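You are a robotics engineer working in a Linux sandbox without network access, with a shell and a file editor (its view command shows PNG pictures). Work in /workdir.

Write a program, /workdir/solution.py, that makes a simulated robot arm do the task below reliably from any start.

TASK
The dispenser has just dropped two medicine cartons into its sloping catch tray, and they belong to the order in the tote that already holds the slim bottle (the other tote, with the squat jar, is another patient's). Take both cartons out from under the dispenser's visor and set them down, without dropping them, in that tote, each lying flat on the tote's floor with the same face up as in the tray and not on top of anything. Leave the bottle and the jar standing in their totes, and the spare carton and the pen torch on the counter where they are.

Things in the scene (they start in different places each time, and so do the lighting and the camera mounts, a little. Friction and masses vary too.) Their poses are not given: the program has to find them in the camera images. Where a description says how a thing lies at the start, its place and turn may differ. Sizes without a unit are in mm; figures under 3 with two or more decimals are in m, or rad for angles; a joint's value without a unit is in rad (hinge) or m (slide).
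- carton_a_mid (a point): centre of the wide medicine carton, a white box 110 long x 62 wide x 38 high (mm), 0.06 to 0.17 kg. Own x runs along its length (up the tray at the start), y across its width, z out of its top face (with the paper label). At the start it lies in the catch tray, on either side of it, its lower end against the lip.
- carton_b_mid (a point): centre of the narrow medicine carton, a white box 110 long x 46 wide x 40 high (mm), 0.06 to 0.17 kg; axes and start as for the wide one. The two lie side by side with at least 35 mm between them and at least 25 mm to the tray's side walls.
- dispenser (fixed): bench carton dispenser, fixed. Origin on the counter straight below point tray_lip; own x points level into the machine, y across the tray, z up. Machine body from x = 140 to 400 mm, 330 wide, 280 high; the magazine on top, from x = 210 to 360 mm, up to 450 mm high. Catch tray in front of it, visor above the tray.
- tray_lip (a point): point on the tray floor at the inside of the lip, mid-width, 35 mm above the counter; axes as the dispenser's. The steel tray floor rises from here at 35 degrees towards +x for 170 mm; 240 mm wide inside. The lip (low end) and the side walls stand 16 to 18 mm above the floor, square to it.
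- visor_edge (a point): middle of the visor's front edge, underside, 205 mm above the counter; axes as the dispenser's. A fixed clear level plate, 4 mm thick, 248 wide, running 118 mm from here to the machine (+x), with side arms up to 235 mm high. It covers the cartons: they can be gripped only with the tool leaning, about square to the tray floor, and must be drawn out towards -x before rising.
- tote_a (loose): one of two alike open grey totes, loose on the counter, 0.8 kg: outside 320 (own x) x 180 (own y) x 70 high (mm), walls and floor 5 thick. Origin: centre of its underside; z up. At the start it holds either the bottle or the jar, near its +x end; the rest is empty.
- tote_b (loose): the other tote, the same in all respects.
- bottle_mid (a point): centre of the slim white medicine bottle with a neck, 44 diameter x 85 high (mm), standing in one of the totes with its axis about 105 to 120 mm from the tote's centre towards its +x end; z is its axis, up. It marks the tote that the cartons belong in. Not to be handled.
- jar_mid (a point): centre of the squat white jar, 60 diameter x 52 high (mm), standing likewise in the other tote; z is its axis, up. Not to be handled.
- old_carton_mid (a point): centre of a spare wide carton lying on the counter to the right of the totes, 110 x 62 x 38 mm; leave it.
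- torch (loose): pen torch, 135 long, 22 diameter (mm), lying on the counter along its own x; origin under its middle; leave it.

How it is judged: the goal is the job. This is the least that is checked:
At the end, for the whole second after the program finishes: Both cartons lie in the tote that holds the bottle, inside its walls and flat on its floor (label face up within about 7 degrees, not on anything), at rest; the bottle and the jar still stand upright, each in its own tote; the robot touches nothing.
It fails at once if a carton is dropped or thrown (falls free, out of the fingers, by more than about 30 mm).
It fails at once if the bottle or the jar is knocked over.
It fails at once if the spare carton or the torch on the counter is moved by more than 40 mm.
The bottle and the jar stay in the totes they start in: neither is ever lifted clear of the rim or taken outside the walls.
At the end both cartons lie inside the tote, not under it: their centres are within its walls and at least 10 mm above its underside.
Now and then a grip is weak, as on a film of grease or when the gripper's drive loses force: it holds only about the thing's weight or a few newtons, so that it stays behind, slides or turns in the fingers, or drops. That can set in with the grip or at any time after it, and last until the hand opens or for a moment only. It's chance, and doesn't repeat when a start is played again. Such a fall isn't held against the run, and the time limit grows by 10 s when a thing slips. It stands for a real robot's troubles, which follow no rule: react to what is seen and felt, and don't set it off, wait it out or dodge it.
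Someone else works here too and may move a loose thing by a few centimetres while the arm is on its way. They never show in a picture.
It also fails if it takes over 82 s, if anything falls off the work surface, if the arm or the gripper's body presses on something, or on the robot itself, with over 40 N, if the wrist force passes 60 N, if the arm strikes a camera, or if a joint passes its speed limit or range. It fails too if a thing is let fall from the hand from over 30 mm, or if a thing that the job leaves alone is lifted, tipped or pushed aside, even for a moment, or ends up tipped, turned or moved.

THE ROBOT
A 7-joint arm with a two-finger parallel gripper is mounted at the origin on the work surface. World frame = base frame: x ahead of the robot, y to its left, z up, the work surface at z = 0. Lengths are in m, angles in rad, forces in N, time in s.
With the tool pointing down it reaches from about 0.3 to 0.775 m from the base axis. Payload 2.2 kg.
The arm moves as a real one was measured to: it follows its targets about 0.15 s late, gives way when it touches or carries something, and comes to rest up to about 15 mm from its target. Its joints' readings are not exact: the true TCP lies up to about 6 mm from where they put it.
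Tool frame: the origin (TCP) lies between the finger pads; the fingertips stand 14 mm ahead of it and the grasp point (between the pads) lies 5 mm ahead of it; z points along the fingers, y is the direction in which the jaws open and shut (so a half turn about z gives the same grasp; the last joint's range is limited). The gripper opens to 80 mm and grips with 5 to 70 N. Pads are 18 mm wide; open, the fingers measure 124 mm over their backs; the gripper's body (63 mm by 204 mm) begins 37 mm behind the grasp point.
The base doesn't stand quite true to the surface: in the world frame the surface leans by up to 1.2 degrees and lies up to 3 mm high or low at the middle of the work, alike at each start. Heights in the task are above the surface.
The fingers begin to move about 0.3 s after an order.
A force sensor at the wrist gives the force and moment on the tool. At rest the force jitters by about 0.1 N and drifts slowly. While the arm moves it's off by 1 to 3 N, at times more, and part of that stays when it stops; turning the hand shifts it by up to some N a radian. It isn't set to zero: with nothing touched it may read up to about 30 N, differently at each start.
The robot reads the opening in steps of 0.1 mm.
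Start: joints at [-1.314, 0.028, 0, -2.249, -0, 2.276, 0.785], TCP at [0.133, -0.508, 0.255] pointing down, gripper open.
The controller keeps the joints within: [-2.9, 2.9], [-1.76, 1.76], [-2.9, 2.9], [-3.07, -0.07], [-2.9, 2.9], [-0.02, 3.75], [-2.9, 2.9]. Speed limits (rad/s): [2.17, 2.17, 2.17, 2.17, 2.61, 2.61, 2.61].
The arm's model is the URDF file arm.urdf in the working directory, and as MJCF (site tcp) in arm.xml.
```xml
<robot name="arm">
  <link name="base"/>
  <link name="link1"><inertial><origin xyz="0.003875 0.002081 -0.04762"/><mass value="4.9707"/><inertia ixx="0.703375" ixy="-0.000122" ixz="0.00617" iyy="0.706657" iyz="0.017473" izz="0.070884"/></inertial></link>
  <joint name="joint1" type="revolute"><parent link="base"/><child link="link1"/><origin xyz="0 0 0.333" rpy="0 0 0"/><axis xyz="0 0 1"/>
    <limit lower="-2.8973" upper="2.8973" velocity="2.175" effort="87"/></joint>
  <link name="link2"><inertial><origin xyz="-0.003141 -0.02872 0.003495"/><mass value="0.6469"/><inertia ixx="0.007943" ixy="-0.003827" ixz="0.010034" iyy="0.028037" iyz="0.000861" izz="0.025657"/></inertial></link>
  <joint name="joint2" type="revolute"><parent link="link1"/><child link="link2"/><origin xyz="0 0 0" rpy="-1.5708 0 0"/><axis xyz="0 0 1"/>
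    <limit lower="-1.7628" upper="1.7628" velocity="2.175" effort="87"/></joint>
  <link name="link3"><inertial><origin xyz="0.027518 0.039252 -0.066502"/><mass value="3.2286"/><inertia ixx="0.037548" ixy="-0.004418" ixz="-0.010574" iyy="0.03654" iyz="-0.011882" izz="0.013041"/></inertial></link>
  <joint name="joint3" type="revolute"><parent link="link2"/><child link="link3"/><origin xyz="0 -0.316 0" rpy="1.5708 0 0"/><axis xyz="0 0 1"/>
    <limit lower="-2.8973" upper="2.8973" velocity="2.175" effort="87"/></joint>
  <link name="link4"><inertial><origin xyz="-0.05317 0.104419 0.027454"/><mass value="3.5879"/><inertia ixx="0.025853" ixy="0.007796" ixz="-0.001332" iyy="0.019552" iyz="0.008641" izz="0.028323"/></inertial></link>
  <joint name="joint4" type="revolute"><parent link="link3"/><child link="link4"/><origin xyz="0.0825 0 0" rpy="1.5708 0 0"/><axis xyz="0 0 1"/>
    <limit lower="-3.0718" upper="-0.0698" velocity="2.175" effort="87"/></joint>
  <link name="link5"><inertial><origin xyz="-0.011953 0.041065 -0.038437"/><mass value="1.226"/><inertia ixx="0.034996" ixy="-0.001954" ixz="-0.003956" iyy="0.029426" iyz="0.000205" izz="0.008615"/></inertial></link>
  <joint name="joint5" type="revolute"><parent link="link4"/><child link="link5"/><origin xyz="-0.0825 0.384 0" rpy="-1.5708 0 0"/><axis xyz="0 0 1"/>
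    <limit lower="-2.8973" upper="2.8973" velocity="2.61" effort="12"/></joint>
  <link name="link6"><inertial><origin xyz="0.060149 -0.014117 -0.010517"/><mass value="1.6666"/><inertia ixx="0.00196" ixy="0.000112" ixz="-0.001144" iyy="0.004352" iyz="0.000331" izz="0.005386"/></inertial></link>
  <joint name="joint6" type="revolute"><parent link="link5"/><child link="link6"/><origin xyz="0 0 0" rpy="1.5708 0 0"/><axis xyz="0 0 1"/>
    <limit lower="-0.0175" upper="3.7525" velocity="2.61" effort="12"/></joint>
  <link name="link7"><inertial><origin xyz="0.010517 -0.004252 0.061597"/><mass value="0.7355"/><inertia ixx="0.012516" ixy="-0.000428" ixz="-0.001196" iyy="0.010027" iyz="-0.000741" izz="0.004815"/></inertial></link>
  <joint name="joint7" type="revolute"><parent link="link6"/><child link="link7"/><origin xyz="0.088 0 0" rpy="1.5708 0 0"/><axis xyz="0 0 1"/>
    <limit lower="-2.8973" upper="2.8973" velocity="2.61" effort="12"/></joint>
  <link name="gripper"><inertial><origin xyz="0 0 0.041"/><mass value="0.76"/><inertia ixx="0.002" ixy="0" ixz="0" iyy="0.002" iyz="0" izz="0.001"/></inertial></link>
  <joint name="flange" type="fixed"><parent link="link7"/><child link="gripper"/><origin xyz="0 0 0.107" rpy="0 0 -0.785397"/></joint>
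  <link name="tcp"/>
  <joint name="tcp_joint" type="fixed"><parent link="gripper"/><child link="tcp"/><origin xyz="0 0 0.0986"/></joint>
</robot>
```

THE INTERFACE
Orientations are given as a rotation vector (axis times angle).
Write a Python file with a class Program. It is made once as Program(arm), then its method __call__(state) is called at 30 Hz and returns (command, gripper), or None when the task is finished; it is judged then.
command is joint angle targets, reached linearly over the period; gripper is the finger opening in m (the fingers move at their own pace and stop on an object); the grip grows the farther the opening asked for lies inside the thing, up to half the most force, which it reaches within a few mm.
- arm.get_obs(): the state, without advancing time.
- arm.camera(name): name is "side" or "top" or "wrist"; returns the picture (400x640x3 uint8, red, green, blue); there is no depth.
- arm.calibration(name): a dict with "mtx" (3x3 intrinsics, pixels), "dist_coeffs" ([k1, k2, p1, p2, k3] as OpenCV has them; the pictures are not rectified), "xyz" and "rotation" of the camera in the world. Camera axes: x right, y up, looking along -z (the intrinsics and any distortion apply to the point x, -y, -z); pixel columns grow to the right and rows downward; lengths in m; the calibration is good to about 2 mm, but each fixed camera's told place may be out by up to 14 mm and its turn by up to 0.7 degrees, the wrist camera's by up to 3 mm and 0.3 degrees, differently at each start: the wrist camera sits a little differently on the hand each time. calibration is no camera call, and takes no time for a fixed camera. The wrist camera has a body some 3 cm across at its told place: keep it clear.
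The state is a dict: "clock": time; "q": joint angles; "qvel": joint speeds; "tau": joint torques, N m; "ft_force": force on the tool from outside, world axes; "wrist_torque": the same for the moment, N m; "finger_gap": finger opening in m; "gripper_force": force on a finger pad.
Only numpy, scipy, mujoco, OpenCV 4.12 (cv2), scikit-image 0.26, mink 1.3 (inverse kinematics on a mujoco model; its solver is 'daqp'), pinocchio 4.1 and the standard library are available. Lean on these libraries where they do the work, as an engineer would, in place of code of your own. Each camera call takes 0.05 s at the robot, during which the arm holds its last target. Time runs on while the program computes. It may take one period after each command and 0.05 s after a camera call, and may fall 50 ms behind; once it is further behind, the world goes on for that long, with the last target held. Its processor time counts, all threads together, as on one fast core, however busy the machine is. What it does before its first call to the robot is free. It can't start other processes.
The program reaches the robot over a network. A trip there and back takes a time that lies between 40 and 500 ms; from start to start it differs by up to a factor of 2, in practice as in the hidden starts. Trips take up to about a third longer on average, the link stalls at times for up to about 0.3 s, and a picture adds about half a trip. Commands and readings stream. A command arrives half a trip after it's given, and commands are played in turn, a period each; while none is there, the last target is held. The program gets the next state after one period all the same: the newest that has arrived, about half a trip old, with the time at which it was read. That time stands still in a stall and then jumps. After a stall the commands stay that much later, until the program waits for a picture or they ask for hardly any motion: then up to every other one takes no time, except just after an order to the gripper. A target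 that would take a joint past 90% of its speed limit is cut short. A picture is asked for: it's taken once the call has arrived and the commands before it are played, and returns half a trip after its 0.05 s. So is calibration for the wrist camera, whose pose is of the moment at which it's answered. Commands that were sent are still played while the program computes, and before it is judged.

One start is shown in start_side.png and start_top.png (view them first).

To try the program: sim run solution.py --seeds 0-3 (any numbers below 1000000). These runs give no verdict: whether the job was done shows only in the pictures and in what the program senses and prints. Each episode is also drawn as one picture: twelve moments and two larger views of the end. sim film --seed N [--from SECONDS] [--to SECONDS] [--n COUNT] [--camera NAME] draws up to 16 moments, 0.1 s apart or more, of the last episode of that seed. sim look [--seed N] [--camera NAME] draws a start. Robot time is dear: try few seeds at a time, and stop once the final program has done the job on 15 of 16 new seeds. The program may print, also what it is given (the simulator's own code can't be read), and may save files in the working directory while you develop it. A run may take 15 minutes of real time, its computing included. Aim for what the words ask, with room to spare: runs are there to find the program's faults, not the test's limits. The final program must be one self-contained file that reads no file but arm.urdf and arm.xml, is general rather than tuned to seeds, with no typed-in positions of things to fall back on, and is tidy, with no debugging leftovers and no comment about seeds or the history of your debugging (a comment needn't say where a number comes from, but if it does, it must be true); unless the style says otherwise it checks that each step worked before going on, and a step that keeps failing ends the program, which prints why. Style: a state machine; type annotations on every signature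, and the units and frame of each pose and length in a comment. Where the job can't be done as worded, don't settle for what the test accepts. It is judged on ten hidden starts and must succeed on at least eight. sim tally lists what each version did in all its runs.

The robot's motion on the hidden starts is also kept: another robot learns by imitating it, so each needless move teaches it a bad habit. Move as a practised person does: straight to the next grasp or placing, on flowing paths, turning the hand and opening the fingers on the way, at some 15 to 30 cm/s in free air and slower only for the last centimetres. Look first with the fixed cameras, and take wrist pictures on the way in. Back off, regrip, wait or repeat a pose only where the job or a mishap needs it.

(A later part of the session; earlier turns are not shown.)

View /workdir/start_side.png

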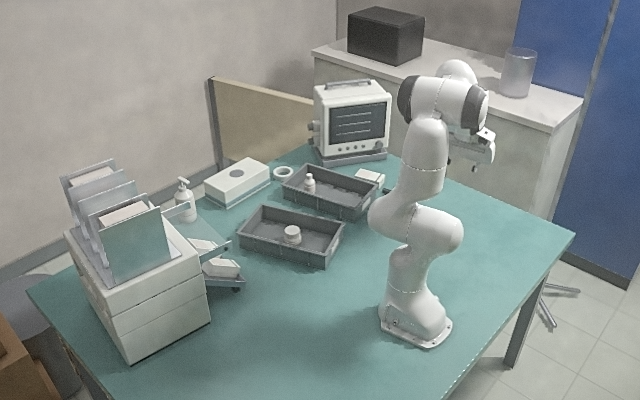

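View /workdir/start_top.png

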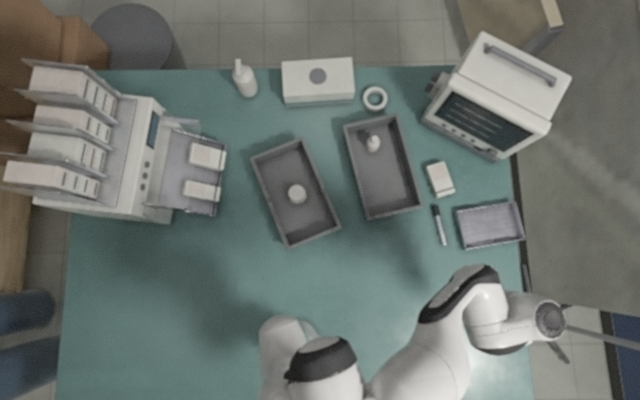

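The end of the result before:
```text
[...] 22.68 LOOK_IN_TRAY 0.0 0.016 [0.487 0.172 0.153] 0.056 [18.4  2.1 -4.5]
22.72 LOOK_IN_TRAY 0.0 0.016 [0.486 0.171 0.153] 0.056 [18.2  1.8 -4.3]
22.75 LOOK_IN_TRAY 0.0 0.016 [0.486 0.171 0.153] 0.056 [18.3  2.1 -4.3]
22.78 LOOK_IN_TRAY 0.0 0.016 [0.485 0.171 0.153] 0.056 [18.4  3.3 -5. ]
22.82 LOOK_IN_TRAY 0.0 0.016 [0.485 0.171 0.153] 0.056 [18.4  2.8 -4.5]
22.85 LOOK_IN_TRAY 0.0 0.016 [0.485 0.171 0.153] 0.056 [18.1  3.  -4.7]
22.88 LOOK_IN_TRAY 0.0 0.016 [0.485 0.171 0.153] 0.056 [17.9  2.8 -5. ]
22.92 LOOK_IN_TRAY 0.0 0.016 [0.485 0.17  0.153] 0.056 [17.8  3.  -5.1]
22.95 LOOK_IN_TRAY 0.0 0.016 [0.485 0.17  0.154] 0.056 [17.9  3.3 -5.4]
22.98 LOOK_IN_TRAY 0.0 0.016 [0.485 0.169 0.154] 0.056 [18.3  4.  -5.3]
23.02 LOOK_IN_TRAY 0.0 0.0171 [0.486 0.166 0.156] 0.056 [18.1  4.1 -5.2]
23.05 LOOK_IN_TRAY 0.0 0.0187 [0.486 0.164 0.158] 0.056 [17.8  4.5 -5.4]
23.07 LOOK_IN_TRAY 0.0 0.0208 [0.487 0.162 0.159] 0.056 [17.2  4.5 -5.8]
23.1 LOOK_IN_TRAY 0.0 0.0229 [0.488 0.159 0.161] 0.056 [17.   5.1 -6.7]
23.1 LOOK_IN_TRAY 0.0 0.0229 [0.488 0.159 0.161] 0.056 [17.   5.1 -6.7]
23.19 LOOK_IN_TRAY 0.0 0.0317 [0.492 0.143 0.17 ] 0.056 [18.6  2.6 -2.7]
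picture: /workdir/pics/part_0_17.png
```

```bash
cd /workdir && cat > dev/limp_tpl.py <<'E'
import sys; sys.path.insert(0,'/workdir/dev')
from rec import *
import rec
from solution import *
F,LAST=XX
class Program(rec.Program):
    n=0;over=False;d=.0012
    def plan_grip(s):
        g,o=super().plan_grip()
        return (g if s.over else tool_on_carton(s.carton.size,-.018)),o
    def __call__(s,st):
        r=super().__call__(st)
        if s.over or r is None or (s.n==0 and s.step is not Step.CARRY):return r
        s.n+=1
        if s.opening>s.carton.size[1] or s.n>LAST:s.over=True;return r
        if s.n<45:return r
        if s.n%12==0 and s.n>56:
            f=st['gripper_force'];print('f',round(f,1),round(s.d*1000,2),end='; ') if s.n<130 else None
            if f>F*1.1:s.d*=max(.6,F/f)
        return r[0],s.carton.size[1]-s.d
E
sed 's/XX/2.5,9999/' dev/limp_tpl.py > dev/limp.py; sim run dev/limp.py --seeds 14 | grep -v drawn
```

```text
seed 14: ran (30.76 s, 1.29 s of it while the program computed)
  peaks (forces smoothed over 0.04 s; joint_speed as a share of its limit): {'wrist_N': 7.37, 'joint_speed': 0.55}
  printed:
    run_1799228146084370045.pkl
       tray 4.5 d=[570.3 256.6   5.5  55.1  -0.1   0. ] ds=0.97 c=[array([54.7, 57. , 19.1, -0. ]), array([ 54.9, -57.7,  19.8,  -0. ])] cs=[0.86, 0.88]
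    f 35.0 1.2; f 30.1 0.72;    lay 9.6 held=[ -18.2    0.1   19.2 -179.9   -0.2 -179.8] hs=0.89 tote=[568.6  13.1   2.6  10.7   0.    0.3] ts=1.0 was=[-48.4 -43.9] bottle=[-52.3 -42.1] bs=0.93
    f 14.8 0.43; f 9.6 0.26; f 6.5 0.16; f 4.7 0.09;    touch 14.5 out=Outcome.ARRIVED spot=[ 13.    8.5 273.6 -18.2] err=[-0.3  0.7  9.2 -0.2  0.2 -0.2] push=[ 0.  -0.1  1.3]
       release 15.2 lying=[ 12.   28.1  -7.2 -86.7  43.9  -0.3] sup=0.57
    15.2 s, RELEASE: the wide carton doesn't seem to lie flat
       inspect 16.8 at=[581.   24.   25.5 -75.8   0.4   0. ] sup=0.99 up=True
       tray 20.1 d=[570.1 256.2   5.5  55.   -0.3  -0.1] ds=0.97 c=[array([ 55. , -57.5,  19.6,  -0.5])] cs=[0.94]
       lay 24.8 held=[  -0.5    0.1   20.4  179.6   -0.2 -179.7] hs=0.87 tote=[568.5  12.9   2.7  10.7  -0.    0.3] ts=1.0 was=[-52.3 -42.1] bottle=[-51.6 -42.1] bs=0.85
       laid 24.8 spot=[ 14.2   8.5 -86.5   0. ] ev=274.59
       touch 27.3 out=Outcome.TOUCHED spot=[97.1  5.6 90.  -0.6] err=[ 0.9 -1.2  0.9 -0.1  0.1  0.1] push=[0.1 0.2 4.9]
       release 28.1 lying=[98.7  4.7 24.  90.6  0.3 -0.2] sup=0.9
    Both cartons lie in the bottle's tote after 29.4 s.
    SURV@0.0 LOOK@0.0 GRAS@4.4 CARR@6.8 LAY@9.4 RELE@14.5 INSP@15.1 LOOK@16.7 GRAS@20.0 CARR@22.2 LAY@24.6 RELE@27.3 LEAV@27.9 DONE@29.4
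1 run
```

```bash
cd /workdir && sed -i 's/d=.0012/d=(F-2.2)\/28000/; /if s.n%12==0/,+2d' dev/limp_tpl.py && sed -i 's/        return r\[0\],s.carton/        if s.n%20==0 and s.n<130:print("f",round(st["gripper_force"],1))\n&/' dev/limp_tpl.py && sed 's/XX/2.0,9999/' dev/limp_tpl.py > dev/limp.py; sim run dev/limp.py --seeds 14 | grep -v drawn
```

```text
seed 14: ran (30.67 s, 1.2 s of it while the program computed)
  peaks (forces smoothed over 0.04 s; joint_speed as a share of its limit): {'wrist_N': 7.23, 'joint_speed': 0.54}
  printed:
    run_1799228183694065135.pkl
       tray 4.5 d=[570.3 256.6   5.6  55.1  -0.1   0. ] ds=0.97 c=[array([54.7, 57. , 19.2,  0. ]), array([ 54.9, -57.8,  19.8,  -0. ])] cs=[0.85, 0.88]
    f 35.0
       lay 9.6 held=[ -18.1    0.1   19.3 -179.9   -0.3 -179.8] hs=0.89 tote=[568.6  13.1   2.6  10.7   0.    0.3] ts=1.0 was=[-48.4 -43.9] bottle=[-52.1 -42.1] bs=0.88
    f 2.0
    f 2.0
    f 2.0
       touch 14.4 out=Outcome.ARRIVED spot=[ 13.    8.5 273.6 -18.2] err=[-0.2  0.4 10.6 -0.3  0.2 -0.1] push=[ 0.4  0.1 -0.1]
       release 15.2 lying=[ 13.8  -2.4  40.6 -86.8 -32.4   0.3] sup=0.75
    15.2 s, RELEASE: the wide carton doesn't seem to lie flat
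       inspect 16.8 at=[580.9  24.1  25.6 -75.9   0.4   0. ] sup=0.96 up=True
       tray 20.1 d=[570.  256.1   5.5  54.9  -0.2  -0.1] ds=0.97 c=[array([ 55. , -57.6,  19.6,  -0.4])] cs=[0.95]
       lay 24.7 held=[  -0.7    0.1   20.5  179.7   -0.3 -179.5] hs=0.89 tote=[568.5  12.9   2.7  10.7  -0.1   0.3] ts=1.0 was=[-52.1 -42.1] bottle=[-51.6 -42. ] bs=0.85
       laid 24.7 spot=[ 14.1   8.6 -86.6   0. ] ev=272.36
       touch 27.3 out=Outcome.TOUCHED spot=[97.1  5.6 90.  -0.8] err=[ 1.  -1.2  1.1 -0.1  0.2  0.1] push=[-0.2  0.   5.1]
       release 28.0 lying=[98.6  4.5 23.9 90.6  0.4 -0.1] sup=0.9
    Both cartons lie in the bottle's tote after 29.3 s.
    SURV@0.0 LOOK@0.0 GRAS@4.4 CARR@6.8 LAY@9.4 RELE@14.4 INSP@15.1 LOOK@16.7 GRAS@19.9 CARR@22.2 LAY@24.6 RELE@27.3 LEAV@27.9 DONE@29.3
1 run
```

```bash
cd /workdir && sed -i 's/s.n<45/s.n<36/' dev/limp_tpl.py && sed 's/XX/1.1,9999/' dev/limp_tpl.py > dev/limp.py; sim run dev/limp.py --seeds 12 | grep -v drawn
```

```text
seed 12: ran (15.32 s, 0.58 s of it while the program computed)
  peaks (forces smoothed over 0.04 s; joint_speed as a share of its limit): {'wrist_N': 2.88, 'joint_speed': 0.55}
  printed:
    run_1799228216907704681.pkl
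       tray 4.7 d=[568.  241.7   5.2  85.7  -0.2   0. ] ds=0.99 c=[array([ 55.1, -51. ,  19.1,   0. ]), array([55. , 53.5, 19.8,  0.1])] cs=[0.9, 0.91]
    f 35.0
    f 0.9
    f 0.0
    10.2 s, LAY: can't make out the wide carton in the hand
    f 0.0
    f 0.0
    11.5 s, LAY: can't make out the wide carton in the hand
    12.7 s, LAY: can't make out the wide carton in the hand
    Gave up in LAY at 14.0 s: can't make out the wide carton in the hand (failure 4 of this step)
    SURV@0.0 LOOK@0.0 GRAS@4.4 CARR@6.9 LAY@13.8
1 run
```

```bash
cd /workdir && sim film --seed 12 --from 8.2 --to 10.4 --n 12 --camera wrist
```

```text
picture: /workdir/pics/part_1_12.png
```

View /workdir/pics/part_1_12.png

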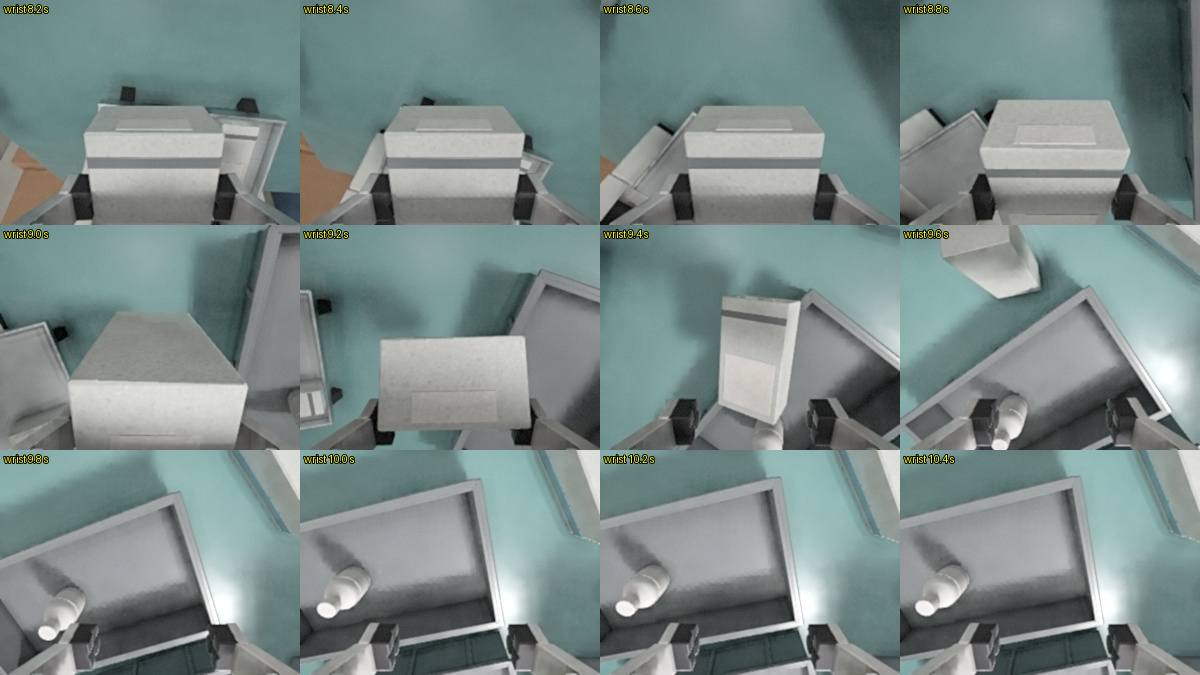

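```bash
cd /workdir && python3 - <<'E'
import re
def sub(f,a,b):
    s=open(f).read();assert s.count(a)==1,(f,a);open(f,'w').write(s.replace(a,b))
s=open('src/b_vision.py').read()
i=s.index('    x, z, pitch = grid(span(0.016');j=s.index('def refit_carton')
s=s[:i]+'''    spread = (0.003, 0.001, 0.003, 0.01, 0.06, 0.015)
    x, z, pitch = grid(span(0.016, 0.002), span(0.012, 0.004), span(0.32, 0.08))
    slips = pose(np.c_[x, 0 * x, z], np.c_[0 * x, pitch, 0 * x])
    fits = [fit_carton(view, size, tool @ expected, spread, (10, 8, 5, 3, 2))]
    for swing in (0, -0.6, 0.6, -1.2, 1.2):
        swung = about_pads(swing) @ expected
        edges = carton_edges(size, view.eye(tool @ swung) if swing else None)
        fits += [fit_carton(view, size, fit.pose, spread, (10, 8, 5, 3, 2))
                 for fit in promising_fits(view, edges, tool @ slips @ swung, 5, spread)]
        if swing == 0 and best_of(fits).support > 0.8:
            break
    return best_of(fits)


'''+s[j:]
open('src/b_vision.py','w').write(s)
sub('src/a_base.py','''    return pose((offset, 0, GRIP_HEIGHT - size[2] / 2), (0, np.pi, 0))
''','''    return pose((offset, 0, GRIP_HEIGHT - size[2] / 2), (0, np.pi, 0))


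def about_pads(angle: float) -> Array:
    """A turn (rad) about the line through the two pads, in the tool's frame."""
    return pose((0, 0, PAD_CENTRE), (0, angle, 0)) @ pose((0, 0, -PAD_CENTRE))


def straightened_grip(in_hand: Array, max_lean: float) -> Array:
    """The tool's pose in a carton's frame once the carton, now at in_hand (tool frame), has been
    pressed round between the pads until the tool leans by at most max_lean (rad)."""
    grip = inv(in_hand)
    lean = np.clip(np.arctan2(grip[0, 2], -grip[2, 2]), -max_lean, max_lean)
    return pose(transform(grip, (0, 0, PAD_CENTRE)), (0, np.pi - lean, 0)) @ pose((0, 0, -PAD_CENTRE))
''')
sub('src/c_plan.py','@ pose((0, 0, PAD_CENTRE), (0, lean, 0)) @ pose((0, 0, -PAD_CENTRE))','@ about_pads(lean)')
f='src/e_prog.py'
sub(f,'''            self.poor_viewpoints.append(viewpoint)
            return self.retry(f"can't make out the {carton.name} carton in the hand", Step.CARRY)''','''            return self.retry(f"can't make out how the {carton.name} carton sits in the fingers", Step.SET_ASIDE)''')
sub(f,'''        # The hand must stay upright over the rim, so a slightly turned carton is levelled about the pads.
        grip = pose(transform(inv(carton.in_hand), (0, 0, PAD_CENTRE)) + (0, 0, PAD_CENTRE), (0, np.pi, 0))
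''','''        grip = straightened_grip(carton.in_hand, 0.0)  # the hand must stay upright over the rim
''')
s=open(f).read()
i=s.index('    def set_aside');j=s.index('    def search')
s=s[:i]+'''    def free_place(self, grip: Array) -> Array:
        """A pose on the open counter for the held carton, given the tool's pose in the carton's frame."""
        here, points = self.tool, MAP_POINTS[::3, ::3].reshape(-1, 3)
        room = self.room_at(points)
        for tote in (self.tote, self.other_tote):
            beyond = np.abs(transform(inv(tote), points)[:, :2]) - TOTE_RIM
            room = np.minimum(room, np.linalg.norm(np.maximum(beyond, 0), axis=1) - 0.01)
        radius = np.linalg.norm(points[:, :2], axis=1)
        free = (radius > 0.35) & (radius < 0.65) & (self.depth_at_dispenser(points) == 0) & (room > 0.08)
        merit = np.minimum(room, 0.13) - 0.05 * np.linalg.norm(points - here[:3, 3], axis=1)
        for (x, y, _), turn in product(points[free][np.argsort(-merit[free])[:8]], (0, 0.8, -0.8, 1.6, -1.6)):
            lying = level_pose(x, y, yaw_of(here) + np.pi + turn, self.tote[2, 3] + self.carton.size[2] / 2)
            if hand_clearance(lying @ grip, MAX_OPENING, self.obstacles()) > 0.015:
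                with suppress(Unreachable):
                    self.posture_for(lying @ grip)
                    return lying
        raise GiveUp(f"no free place on the counter to grip the {self.carton.name} carton anew")

    def set_aside(self) -> Doing:
        carton = self.carton
        grip = straightened_grip(carton.in_hand, MAX_LEAN)
        lying = self.free_place(grip)
        tool = lying @ grip
        if (yield from self.lower(tool, SWING_DEPTH)) is Outcome.LOST_CARTON:
            return self.after_slip()
        if self.tool[2, 3] > tool[2, 3] + 0.015:
            self.withdraw()
            return self.retry(f"the {carton.name} carton met something on its way down", Step.CARRY)
        carton.pose, carton.in_hand = lying, None
        yield from self.work_fingers(carton.size[1] + 0.016)
        self.withdraw()
        return Step.INSPECT

'''+s[j:]
open(f,'w').write(s)
sub(f,'''can still be pressed level
''','''can still be pressed level
MAX_LEAN = np.radians(25)  # of the tool at the counter, which the wrist camera must stay clear of
SWING_DEPTH = 0.04  # m that the end of a carton which swings in the fingers may hang lower
''')
sub(f,'''        self.way_out: list''','''        self.pressing = False  # the hand has stopped against something
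        self.way_out: list''')
sub(f,'''        self.way_out = []
''','''        unguarded = BACK_OFF_TICKS if self.pressing else 0
        self.way_out, self.pressing = [], False
''')
sub(f,'''            if self.resistance() > limit():
                self.servo.stop_at(self.q)
''','''            if tick >= unguarded and self.resistance() > limit():
                self.servo.stop_at(self.q)
                self.pressing = True
''')
sub(f,'''        self.opening, start, gaps = opening, self.state["finger_gap"], {}
''','''        self.opening, self.pressing = opening, False
        start, gaps = self.state["finger_gap"], {}
''')
sub(f,'''FIRM_GRIP =''','''BACK_OFF_TICKS = 36  # periods in which a contact's force dies away, which isn't a new bump
FIRM_GRIP =''')
E
sed -i 's/        if s.n<36:return r/&\n        if s.n>50 and st["gripper_force"]==0:s.over=True;return r/' dev/limp_tpl.py
cat > dev/t_held.py <<'E'
from lib import *
import time
from multiprocessing import Pool
def job(f):
    o=[]
    for p in [l for l in load(f) if l[0]=='pic' and l[4] in('LAY','RELEASE')]:
        tool=K.tool(p[3]['q']+JOINT_OFFSETS);v=View(p[2],p[5]['cal'],tool@p[5]['mount']);c=[c for c in p[5]['cartons'] if c['spot'] is None][0]
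        if p[4]=='LAY':E=c['in_hand']
        else:v.look_into(p[5]['tote'])
        t0=time.process_time();h=find_held_carton(v,tool,c['size'],E);t0=time.process_time()-t0
        o.append('%s %s %.2f %.2fs'%(p[4][0],p6(inv(E)@inv(tool)@h.pose)[[0,2,4]].round().astype(int),h.support,t0))
    return f[-10:-4]+' '+' | '.join(o)
print(*Pool(4).map(job,runs()[int(sys.argv[1]):]),sep='\n')
E
OMP_NUM_THREADS=1 python3 dev/t_held.py 15; sed 's/XX/1.45,9999/' dev/limp_tpl.py > dev/limp.py; sim run dev/limp.py --seeds 12 | grep -v drawn
```

```text
601274 L [0 0 0] 0.90 0.04s | L [0 0 0] 0.94 0.04s | L [0 0 0] 0.91 0.04s | L [0 0 0] 0.93 0.04s
552252 L [1 1 0] 0.94 0.04s | R [0 3 1] 0.90 0.04s | L [ 1 -1  1] 0.96 0.03s | R [ 1 -1  1] 0.94 0.03s
691662 L [0 0 0] 0.84 0.04s | R [-1  0  1] 0.95 0.04s | L [0 0 0] 1.00 0.03s | R [0 0 0] 0.93 0.04s
826243 L [0 1 0] 0.90 0.04s | R [0 0 1] 0.97 0.04s | L [0 0 0] 0.94 0.03s | R [ 0 -1  1] 0.96 0.03s
729149 L [0 0 1] 0.96 0.04s | R [ 2  3 -4] 0.84 0.04s | L [-1  0  1] 0.90 0.03s | R [-2  4  0] 0.87 0.03s
992037 L [-3  1 17] 0.79 0.16s | L [0 0 0] 0.89 0.04s | R [1 0 0] 0.94 0.04s | L [-1  0  0] 0.94 0.03s | R [-1  0  0] 0.94 0.03s
341122 L [-1  2  1] 0.90 0.04s | R [-1  1 -1] 0.91 0.04s | L [0 0 0] 0.90 0.03s | R [0 0 0] 0.92 0.03s
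024192 L [ 0  2 -1] 0.90 0.04s | R [0 1 0] 0.90 0.04s | L [0 1 0] 0.90 0.03s | R [1 1 0] 0.95 0.03s
955166 L [0 0 0] 0.94 0.04s | R [0 0 0] 0.95 0.04s | L [0 0 0] 0.95 0.03s | R [ 1 -1  0] 0.94 0.03s
556161 L [0 1 0] 0.97 0.04s | R [ 3  6 -8] 0.88 0.04s | L [0 0 0] 0.90 0.03s | R [ 1  0 -2] 0.88 0.03s
581251 L [-1  0  0] 0.86 0.04s | R [-1  0  0] 0.92 0.04s | L [-1  0  0] 0.93 0.03s | R [-1  0  0] 0.98 0.03s
049282 L [1 1 0] 0.96 0.04s | R [0 1 0] 0.91 0.04s | L [0 0 0] 0.97 0.03s | R [0 1 0] 0.90 0.03s
057772 L [0 0 0] 0.88 0.04s | R [0 0 0] 0.87 0.04s | L [ 0 -1  0] 0.88 0.03s | R [ 0 -1  0] 0.91 0.03s
169990 L [-1  0  0] 0.90 0.04s | R [-1  1  0] 0.88 0.04s | L [0 1 0] 0.90 0.03s | R [ 0  3 -2] 0.92 0.03s
672090 
270788 L [ 1 -1  0] 0.90 0.03s | R [ 2  0 -3] 0.94 0.03s
620224 L [0 1 0] 0.95 0.04s | R [1 1 0] 0.95 0.04s | L [ 0 -1  0] 0.90 0.03s | R [ 0 -1  1] 0.91 0.03s
618236 L [0 2 0] 0.84 0.04s | R [0 1 0] 0.95 0.04s | L [ 0 -1  0] 0.96 0.03s | R [ 1  0 -2] 0.89 0.03s
370045 L [0 1 0] 0.89 0.04s | R [ 2 18 -6] 0.95 0.04s | L [ 0 -1  0] 0.87 0.03s | R [ 1 -2  0] 0.90 0.03s
065135 L [0 1 0] 0.89 0.04s | R [ 2 15 -4] 0.91 0.04s | L [ 1 -2  0] 0.89 0.03s | R [ 1 -2  0] 0.91 0.04s
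704681 L [-11 -11  75] 0.59 0.15s | L [-22  -5  45] 0.65 0.16s | L [-22 -15  88] 0.45 0.15s | L [-3 -7 58] 0.76 0.16s
seed 12: ran (28.51 s, 1.53 s of it while the program computed)
  peaks (forces smoothed over 0.04 s; joint_speed as a share of its limit): {'wrist_N': 6.15, 'joint_speed': 0.55}
  printed:
    run_1799228281939790016.pkl
       tray 4.6 d=[567.8 241.6   5.2  85.5  -0.3  -0.1] ds=0.98 c=[array([ 55. , -51.3,  19. ,   0. ]), array([55. , 53.2, 19.9,  0.2])] cs=[0.91, 0.93]
    f 35.0
    f 0.8
    10.1 s, CARRY: the wide carton slipped out
       search 11.0 at=[ 635.9 -141.4   22.2 -106.5   -3.1   -1.7] sup=1.0 ev=746.18 up=True
       inspect 12.5 at=[ 637.2 -140.    24.5 -106.5    0.2   -0. ] sup=0.99 up=True
       tray 15.3 d=[568.2 241.5   5.2  85.7  -0.4   0. ] ds=0.98 c=[array([55.1, 53.4, 19.8, -0.1])] cs=[0.96]
       lay 21.0 held=[-18.3   0.2  19.2 179.8   0.  179.9] hs=0.98 tote=[ 540.5 -118.4    1.5  163.2    0.    -0. ] ts=0.85 was=[36.1  6.1] bottle=[41.1  6.4] bs=0.81
       laid 21.0 spot=[-99.7  -8.2  90.4   0. ] ev=109.66
       touch 24.1 out=Outcome.TOUCHED spot=[-18.8 -19.9  82.7 -18.3] err=[ 0.4  0.6  1.1  0.1  0.  -0.1] push=[-1.6  0.1  7.1]
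       release 24.9 lying=[-20.4 -17.1  27.2  82.9  -6.    0.1] sup=0.92
    24.9 s, RELEASE: the narrow carton doesn't seem to lie flat
       inspect 26.6 at=[ 565.7 -104.1   26.1 -114.1    0.2   -0. ] sup=0.98 up=True
    Both cartons lie in the bottle's tote after 27.1 s.
    SURV@0.0 LOOK@0.0 GRAS@4.4 CARR@6.8 SEAR@10.1 INSP@10.9 LOOK@12.4 GRAS@15.2 CARR@17.5 LAY@20.9 RELE@24.1 INSP@24.7 LEAV@26.4 DONE@27.1
1 run
```

```bash
cd /workdir && cat > dev/t_rel.py <<'E'
from lib import *
import time
from multiprocessing import Pool
def job(f):
    o=[]
    for p in [l for l in load(f) if l[0]=='pic' and l[4] in('RELEASE',)]:
        v,tool=wview(p);c=[c for c in p[5]['cartons'] if c['spot'] is None][0];T=p[5]['tote']
        v.look_into(T);G=T@level_pose(*c['goal'][:3],z=TOTE_FLOOR+c['size'][2]/2)
        t0=time.process_time();h=refit_carton(v,c['size'],G,[T[2,3]+TOTE_FLOOR]);t0=time.process_time()-t0
        fl=fit_carton(v,c['size'],G,(0.004,0.004,0.002,0.004,0.004,0.05),(12,9,6,4,3,2))
        o.append('%s %.2f %d %.2fs / flat %s %.2f %d'%(p6(inv(G)@h.pose)[:5].round().astype(int),h.support,h.evidence,t0,p6(inv(G)@fl.pose)[:4].round().astype(int),fl.support,fl.evidence))
    return '\n'.join(f[-10:-4]+' '+x for x in o)
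print(*Pool(4).map(job,runs()[int(sys.argv[1]):]),sep='\n')
E
OMP_NUM_THREADS=1 python3 dev/t_rel.py 16
```

```text
552252 [-1  0 -6  0  1] 0.91 1334 0.11s / flat [-1  1 -6  0] 0.85 1094
552252 [ 0  2 -1  0  0] 0.89 772 0.08s / flat [ 0  2 -1  0] 0.86 721
691662 [-1 -2 -3  0  1] 0.96 1412 0.10s / flat [-1 -1 -2  0] 0.90 1288
691662 [-2  0  0  0  0] 0.93 1178 0.08s / flat [-2  0  0  0] 0.94 1158
826243 [ 0 -2 -3  1  1] 0.75 505 0.11s / flat [ 0 -2 -3  1] 0.75 499
826243 [ 0  2 -3  0  1] 0.97 1241 0.08s / flat [ 0  2 -2  0] 0.94 1032
729149 [ 0 -2  6 -2 -6] 0.96 1169 0.11s / flat [-1  1  0  1] 0.87 802
729149 [-1  0 -5  0  0] 0.86 871 0.08s / flat [-1  1 -5  0] 0.85 857
992037 [ 0 -2 -1  0  0] 0.92 1218 0.11s / flat [ 0 -2 -1  0] 0.95 1330
992037 [ 0 -2 -2  0  0] 0.94 1082 0.08s / flat [ 0 -2 -2  0] 0.94 1111
341122 [-1 -2 -1  0  0] 0.90 1290 0.11s / flat [-1 -2 -1  0] 0.88 1235
341122 [-2 -1 -2  0  0] 0.94 1146 0.08s / flat [-2 -1 -2  0] 0.94 1151
024192 [-5  2  6 -1 -2] 0.93 1231 0.11s / flat [-3  1  0  0] 0.89 997
024192 [ 1  2 -1  0  0] 0.94 769 0.08s / flat [ 1  2 -1  0] 0.94 764
955166 [-1  1 -2  0  0] 0.94 1375 0.09s / flat [-1  1 -2  0] 0.94 1400
955166 [-1  2 -2  0  1] 0.95 1130 0.08s / flat [-1  2 -2  0] 0.95 1085
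556161 [ 2  5  4  2 -5] 0.98 1007 0.09s / flat [ 1  3 -1  0] 0.88 802
556161 [ 1  0  2  1 -5] 0.96 940 0.08s / flat [ 0 -2 -2  0] 0.86 634
581251 [-2  0  3 -1 -2] 0.94 1487 0.09s / flat [-1 -1 -2  0] 0.91 1299
581251 [-1 -2 -2  0  0] 0.98 1245 0.08s / flat [-1 -2 -2  0] 0.99 1229
049282 [ 0 -2  0  0  0] 0.91 1142 0.09s / flat [ 0 -2  0  0] 0.93 1214
049282 [-2 -2 -2  0  0] 0.98 1175 0.08s / flat [-2 -2 -1  0] 0.92 988
057772 [ 1 -2 -1  0  0] 0.86 1063 0.10s / flat [ 1 -2 -1  0] 0.87 1088
057772 [-1 -2 -1  1  0] 0.91 992 0.08s / flat [-1 -2 -1  1] 0.91 1002
169990 [-1 -1  0  0  0] 0.85 947 0.10s / flat [-1 -1  0  0] 0.85 929
169990 [-6 -2  4  0 -1] 0.96 866 0.08s / flat [-2  0 -1  0] 0.88 585

270788 [ 1  4  2  1 -3] 0.92 875 0.08s / flat [0 3 0 1] 0.92 754
620224 [ 0 -1 -2  0  0] 0.95 1477 0.09s / flat [ 0 -1 -2  0] 0.95 1477
620224 [-1 -2 -1  0  0] 0.93 1034 0.08s / flat [-1 -2 -1  0] 0.94 1047
618236 [-2 -1 -2  0  0] 0.94 1272 0.09s / flat [-2 -1 -2  0] 0.92 1284
618236 [-14   0   6  -2   8] 0.90 891 0.08s / flat [-1 -1 -1  1] 0.88 724
370045 [-7 -5  5 -1  2] 0.96 1070 0.09s / flat [-3  3  4  0] 0.89 890
370045 [-1 -2 -1  1  0] 0.90 973 0.08s / flat [-1 -2 -1  1] 0.90 960
065135 [-6 -6  5 -2  2] 0.96 1023 0.09s / flat [-2  2  3  0] 0.91 869
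065135 [-1 -2 -1  1  0] 0.91 1012 0.08s / flat [-1 -2 -1  1] 0.91 1014

790016 [-10   4   6  -1   5] 1.00 763 0.08s / flat [-4  0  4  0] 1.00 704
```

```bash
cd /workdir && python3 - <<'E'
f='src/e_prog.py';s=open(f).read()
i=s.index('        expected, carton.in_hand = carton.in_hand, None');j=s.index('            return self.retry(f"the {carton.name} carton doesn\'t seem to lie flat"')
s=s[:i]+'''        carton.pose, carton.in_hand = self.lying_at(carton, carton.goal), None
        yield from self.work_fingers(carton.size[1] + 2 * RELEASE_GAP + 0.002)
        view = self.hide_fingers(self.wrist_view())
        view.look_into(self.tote)
        fit = fit_carton(view, carton.size, carton.pose, LYING_FLAT, (12, 9, 6, 4, 3, 2))
        self.note("release", lying=p6(inv(self.tote) @ fit.pose), sup=fit.support)
        self.withdraw()
        spot = self.spot_of(carton, fit.pose) if fit.support > 0.65 else None
        if spot is None:
'''+s[j:]
open(f,'w').write(s)
f='src/b_vision.py';s=open(f).read()
s=s.replace('''# Spreads, as fit_pose takes them, of things known to be level on the counter and upright in a tote.
''','''# Spreads, as fit_pose takes them, of things known to be level on the counter or in a tote.
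''').replace('''STANDING = (0.005, 0.005, 1e-4, 1e-4, 1e-4, 1e-4)
''','''STANDING = (0.005, 0.005, 1e-4, 1e-4, 1e-4, 1e-4)
LYING_FLAT = (0.004, 0.004, 0.0015, 0.004, 0.004, 0.05)
''').replace('''        flats.append(fit_carton(view, size, level_pose(x, y, yaw_of(free.pose), z),
                                (0.004, 0.004, 0.001, 0.004, 0.004, 0.05), (6, 4, 3, 2)))''','''        flats.append(fit_carton(view, size, level_pose(x, y, yaw_of(free.pose), z), LYING_FLAT, (6, 4, 3, 2)))''')
open(f,'w').write(s)
E
python3 -c "import sys;sys.path.insert(0,'dev');import lib"; sed 's/XX/1.75,9999/' dev/limp_tpl.py > dev/limp.py; sim run dev/limp.py --seeds 12-13 | grep -v drawn
```

```text
seed 12: ran (45.33 s, 1.42 s of it while the program computed)
  peaks (forces smoothed over 0.04 s; joint_speed as a share of its limit): {'wrist_N': 8.04, 'joint_speed': 0.55}
  printed:
    run_1799228333454674482.pkl
       tray 4.7 d=[568.1 241.8   5.2  85.8  -0.2   0.1] ds=0.99 c=[array([ 55. , -50.8,  19.1,  -0.1]), array([54.9, 53.7, 19.7,  0.1])] cs=[0.89, 0.91]
    f 35.0
    f 1.1
    f 1.2
       lay 10.3 held=[   8.1   -0.2   32.1 -178.   -71.8  178.2] hs=0.96 tote=[ 540.2 -119.3    1.6  163.2   -0.    -0. ] ts=0.9 was=[36.1  6.1] bottle=[40.4  6.5] bs=0.86
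    10.3 s, LAY: the wide carton sits badly in the fingers
    f 1.2
    f 1.2
       inspect 20.0 at=[ 268.4  243.7   22.6 -120.     0.2   -0. ] sup=0.98 up=True
       lay 26.7 held=[-19.2   0.2  19.6 179.7  -0.8 179.6] hs=0.96 tote=[ 539.  -118.7   -0.1  163.1    0.     0. ] ts=1.0 was=[36.1  6.1] bottle=[39.   6.2] bs=0.88
       touch 30.0 out=Outcome.TOUCHED spot=[-30.6 -14.7  77.9 -19.3] err=[ 0.2  1.2 -0.7  0.   0.1 -0.1] push=[-1.  -0.4  6.7]
       release 30.8 lying=[-32.3 -14.7  25.1  78.7  -0.   -0. ] sup=0.91
       tray 34.2 d=[568.1 241.1   5.3  85.8  -0.4   0.1] ds=0.97 c=[array([55. , 53.6, 19.7,  0.6])] cs=[0.92]
       lay 39.5 held=[ -18.2   -0.    18.8 -179.5   -0.2  179.8] hs=0.93 tote=[ 539.6 -118.7    2.3  162.9    0.     0. ] ts=1.0 was=[39.   6.2] bottle=[38.7  6.6] bs=0.86
       laid 39.5 spot=[-32.3 -14.7  78.7   0. ] ev=349.87
       touch 41.9 out=Outcome.TOUCHED spot=[-104.8   12.8  258.7  -18.2] err=[ 0.3 -1.1  2.3 -0.2  0.1  0.1] push=[-0.9 -0.1  5.7]
       release 42.7 lying=[-106.3   13.6   23.1 -101.8   -0.1    0. ] sup=0.89
    Both cartons lie in the bottle's tote after 44.0 s.
    SURV@0.0 LOOK@0.0 GRAS@4.4 CARR@6.9 SET_@10.2 INSP@17.7 GRAS@19.9 CARR@22.0 LAY@26.6 RELE@30.0 LOOK@30.6 GRAS@34.0 CARR@36.6 LAY@39.2 RELE@41.9 LEAV@42.5 DONE@44.0
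seed 13: ran (23.51 s, 1.63 s of it while the program computed)
  peaks (forces smoothed over 0.04 s; joint_speed as a share of its limit): {'wrist_N': 3.04, 'joint_speed': 0.55}
  printed:
    run_1799228333495674582.pkl
       tray 4.6 d=[462.7 290.9   5.3  66.8  -0.2  -0. ] ds=1.0 c=[array([54.7, 62.6, 19.1,  0.2]), array([ 54.9, -51.8,  19.6,   0.1])] cs=[0.93, 0.89]
    f 35.0
    f 2.1
    9.8 s, LAY: can't make out how the wide carton sits in the fingers
    10.4 s, SET_ASIDE: the wide carton slipped out
       search 11.3 at=[797.7 -37.9  18.3 -34.5   4.6 -32.7] sup=0.56 ev=-63.82 up=True
    11.3 s, SEARCH: can't find the wide carton lying label up
       search 12.6 at=[402.2 262.   82.9  -5.2  25.1 -30.5] sup=0.58 ev=-23.59 up=False
    12.6 s, SEARCH: can't find the wide carton lying label up
       search 14.6 at=[ 474.9 -239.6   57.3  -51.5  -36.1  -47.8] sup=0.86 ev=144.88 up=True
       inspect 17.8 at=[ 446.6 -521.9   16.2  -48.     0.    -0.1] sup=0.22 up=False
    17.8 s, INSPECT: can't make out the wide carton
       search 20.1 at=[ 489.5 -481.1   66.6   15.2   -1.7    9.5] sup=0.63 ev=114.75 up=True
    20.1 s, SEARCH: can't find the wide carton lying label up
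       search 22.1 at=[ 518.1 -477.8   53.6   11.9    0.7    6. ] sup=0.62 ev=76.72 up=True
    Gave up in SEARCH at 22.1 s: can't find the wide carton lying label up (failure 4 of this step)
    SURV@0.0 LOOK@0.0 GRAS@4.4 CARR@7.0 SET_@9.6 SEAR@10.4 INSP@14.3 SEAR@17.7
2 run
```

```bash
cd /workdir && python3 - <<'E'
import sys;sys.path.insert(0,'dev')
from lib import *
d=load('data/run_1799228333495674582.pkl');pics=[p for p in d if p[0]=='pic'][3:]
print([(p[4],K.tool(p[3]['q'])[:3,3].round(2)) for p in pics])
ims=[p[2] for p in pics]+[pics[0][2]*0]*2
cv2.imwrite('dev/z.png',np.vstack([np.hstack(ims[i:i+2]) for i in (0,2,4)])[:,:,::-1])
E
ls -t pics | head -3
```

View /workdir/dev/z.png

```text
[('LAY', array([ 0.51, -0.01,  0.25])), ('SEARCH', array([0.51, 0.01, 0.25])), ('SEARCH', array([0.45, 0.11, 0.25])), ('SEARCH', array([ 0.45, -0.1 ,  0.25])), ('INSPECT', array([ 0.52, -0.14,  0.13])), ('SEARCH', array([ 0.41, -0.35,  0.25])), ('SEARCH', array([ 0.6 , -0.24,  0.25]))]
film_62_13.png
film_62_12.png
film_60_12.png
```

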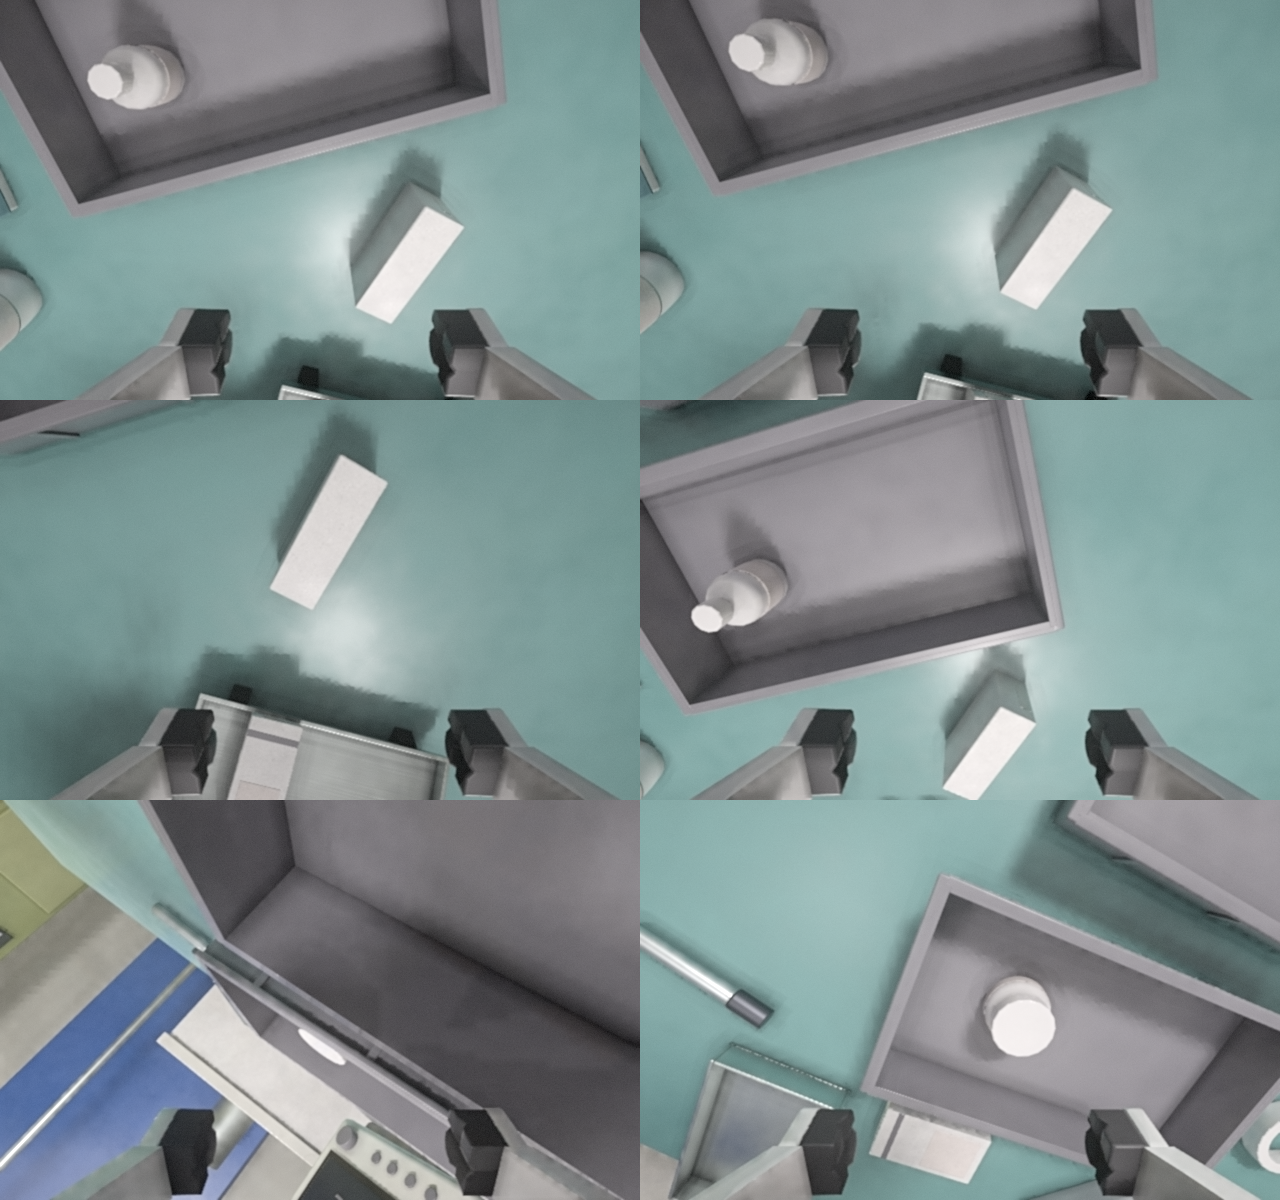

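```bash
cd /workdir && cat > dev/t_s2.py <<'E'
from lib import *
from multiprocessing import Pool
def job(f):
    o=[]
    for p in [l for l in load(f) if l[0]=='pic' and l[4] in('SEARCH',)]:
        v,tool=wview(p);c=[c for c in p[5]['cartons'] if c['spot'] is None][0]
        h=find_stray_carton(v,c['size'],lambda x:x[:,2]>-1)
        o.append('None' if h is None else '%s %.2f %d %s'%(p6(h.pose).round().astype(int),h.support,h.evidence,label_up(v,c['size'],h.pose)))
    return '\n'.join(f[-10:-4]+' '+x for x in o)
print(*filter(None,Pool(4).map(job,runs()[16:])),sep='\n')
E
OMP_NUM_THREADS=1 python3 dev/t_s2.py; cat dev/t_stray.py | head -30; OMP_NUM_THREADS=1 timeout 300 python3 dev/t_stray.py 2>&1 | tail -30
```

```text
341122 [488 262  87  63 -34   3] 0.99 633 True
024192 [ 614 -297   50   95  -19   22] 0.57 -53 True
024192 [ 478 -318   53   96   41    0] 0.94 847 True
955166 [ 593 -344   26  156    2    0] 0.96 688 True
672090 [ 529   92  128 -150  -15  -36] 0.51 -287 True
672090 [444  86 121 -23 -29  37] 0.80 -14 False
672090 [551 293 149 -34  -7  29] 0.76 359 False
672090 [636 255  30  59 -16 -22] 0.88 441 True
270788 [ 650   47   25 -160   -2   -6] 0.92 617 True
790016 [ 636 -141   22 -106   -3   -2] 1.00 746 True
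674582 [798 -38  18 -34   5 -33] 0.56 -63 True
674582 [532 301  85  64 -40 -33] 0.92 392 True
674582 [ 475 -240   57  -52  -36  -48] 0.86 144 True
674582 [ 508 -529   15   14   -1   -1] 0.74 313 True
674582 [ 508 -523   18   14   -1    0] 0.71 211 True
from lib import *
import time
from multiprocessing import Pool
# stray finder on any recorded picture that shows a carton in the tray
def job(a):
    f,i=a;p=[l for l in load(f) if l[0]=='pic' and l[4]=='LOOK_IN_TRAY'][i];v,tool=wview(p);D=find_tray(v,p[5]['disp']).pose;sz=[c['size'] for c in p[5]['cartons'] if c['spot'] is None]
    F=find_cartons_in_tray(v,D,sz)
    if len(F)>1:v.hide(transform(F[1].pose,box_corners(-sz[1]/2,sz[1]/2)))
    t0=time.process_time();g=find_stray_carton(v,sz[0],lambda p:p[:,0]>0);t0=time.process_time()-t0
    return p6(inv(F[0].pose)@g.pose),round(g.support,2),label_up(v,sz[0],g.pose),round(t0,2)
for r in Pool(4).map(job,[(f,i) for f in runs()[-4:]+runs()[5:8:2][1:] for i in(0,1)]):print(*r)
multiprocessing.pool.RemoteTraceback: 
"""
Traceback (most recent call last):
  File "/workdir/dev/t_stray.py", line 6, in job
    f,i=a;p=[l for l in load(f) if l[0]=='pic' and l[4]=='LOOK_IN_TRAY'][i];v,tool=wview(p);D=find_tray(v,p[5]['disp']).pose;sz=[c['size'] for c in p[5]['cartons'] if c['spot'] is None]
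            ~~~~~~~~~~~~~~~~~~~~~~~~~~~~~~~~~~~~~~~~~~~~~~~~~~~~~~~~~~~~^^^
IndexError: list index out of range
"""

The above exception was the direct cause of the following exception:

Traceback (most recent call last):
  File "/workdir/dev/t_stray.py", line 11, in <module>
    for r in Pool(4).map(job,[(f,i) for f in runs()[-4:]+runs()[5:8:2][1:] for i in(0,1)]):print(*r)
             ~~~~~~~~~~~^^^^^^^^^^^^^^^^^^^^^^^^^^^^^^^^^^^^^^^^^^^^^^^^^^^^^^^^^^^^^^^^^^
IndexError: list index out of range
```

```bash
cd /workdir && python3 - <<'E'
import re
def sub(f,a,b):
    s=open(f).read();assert s.count(a)==1,(f,a);open(f,'w').write(s.replace(a,b))
f='src/e_prog.py'
s=open(f).read()
s=''.join(l for l in s.splitlines(True) if 'self.note(' not in l and 'def note' not in l).rstrip()+'\n'
open(f,'w').write(s)
sub(f,'if fit is None or fit.support < 0.65 or not label_up(view, carton.size, fit.pose):','if fit is None:')
i=s.index('    def check_laid');j=s.index('    def tote_viewpoint')
sub(f,s[i:j],'''    def check_laid(self, view: View) -> None:
        """Keep up with a carton in the tote, which may have been moved with it or within it."""
        view.look_into(self.tote)
        for carton in self.laid:
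            carton.pose = self.lying_at(carton, carton.spot)
            if fit_carton(view, carton.size, carton.pose, STANDING, (4, 3, 2)).evidence >= 0:
                continue
            fit = find_stray_carton(view, carton.size, lambda points: points[:, 2] < TOTE_HEIGHT)
            if fit is not None:
                seen = refit_carton(view, carton.size, fit.pose, [self.tote[2, 3] + TOTE_FLOOR]).pose
                if (spot := self.spot_of(carton, seen)) is not None:
                    carton.pose, carton.spot = seen, spot

''')
sub(f,'''    @property
    def carton(self)''','''    @property
    def laid(self) -> list[Carton]:
        return [carton for carton in self.cartons if carton.spot is not None]

    @property
    def carton(self)''')
sub(f,'laid = [(carton.spot, carton.size) for carton in self.cartons if carton.spot is not None]','laid = [(carton.spot, carton.size) for carton in self.laid]')
sub(f,'for other in self.cartons if other.spot is not None]','for other in self.laid]')
f='src/b_vision.py'
sub(f,'''    return fit_carton(view, size, fit.pose, (0.004, 0.004, 0.004, 0.05, 0.05, 0.05), (4, 3, 2))
''','''    fit = fit_carton(view, size, fit.pose, (0.004, 0.004, 0.004, 0.05, 0.05, 0.05), (4, 3, 2))
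    return fit if fit.support > GOOD_FIT and fit.evidence > 350 and label_up(view, size, fit.pose) else None
''')
sub('src/e_prog.py','GOOD_FIT = 0.75  # support from which a thing counts as found\n','')
sub(f,'''class View:''','''GOOD_FIT = 0.75  # support from which a thing counts as found


class View:''')
E
python3 -c "import sys;sys.path.insert(0,'dev');import lib"; awk 'length>120{print FILENAME":"FNR": "length}' src/*.py; python3 - <<'E'
import ast,re,collections
src=open('/workdir/solution.py').read();t=ast.parse(src)
words=collections.Counter(re.findall(r'[A-Za-z_]\w*',src))
names=set()
for n in ast.walk(t):
    if isinstance(n,(ast.FunctionDef,ast.ClassDef)):names.add(n.name)
    if isinstance(n,ast.Name) and isinstance(n.ctx,ast.Store):names.add(n.id)
    if isinstance(n,ast.alias):names.add(n.asname or n.name)
    if isinstance(n,ast.FunctionDef):
        if n.returns is None or any(a.annotation is None and a.arg!='self' for a in n.args.args+([n.args.vararg] if n.args.vararg else [])):print('unannotated',n.name)
print([n for n in names if words[n]<2])
E
grep -n "p6\|note\|seed" solution.py
```

```text
src/b_vision.py:415: 126
src/b_vision.py:417: 121
src/b_vision.py:485: 128
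src/b_vision.py:504: 125
src/e_prog.py:176: 126
src/e_prog.py:250: 123
['Program', '__call__', 'annotations']
```

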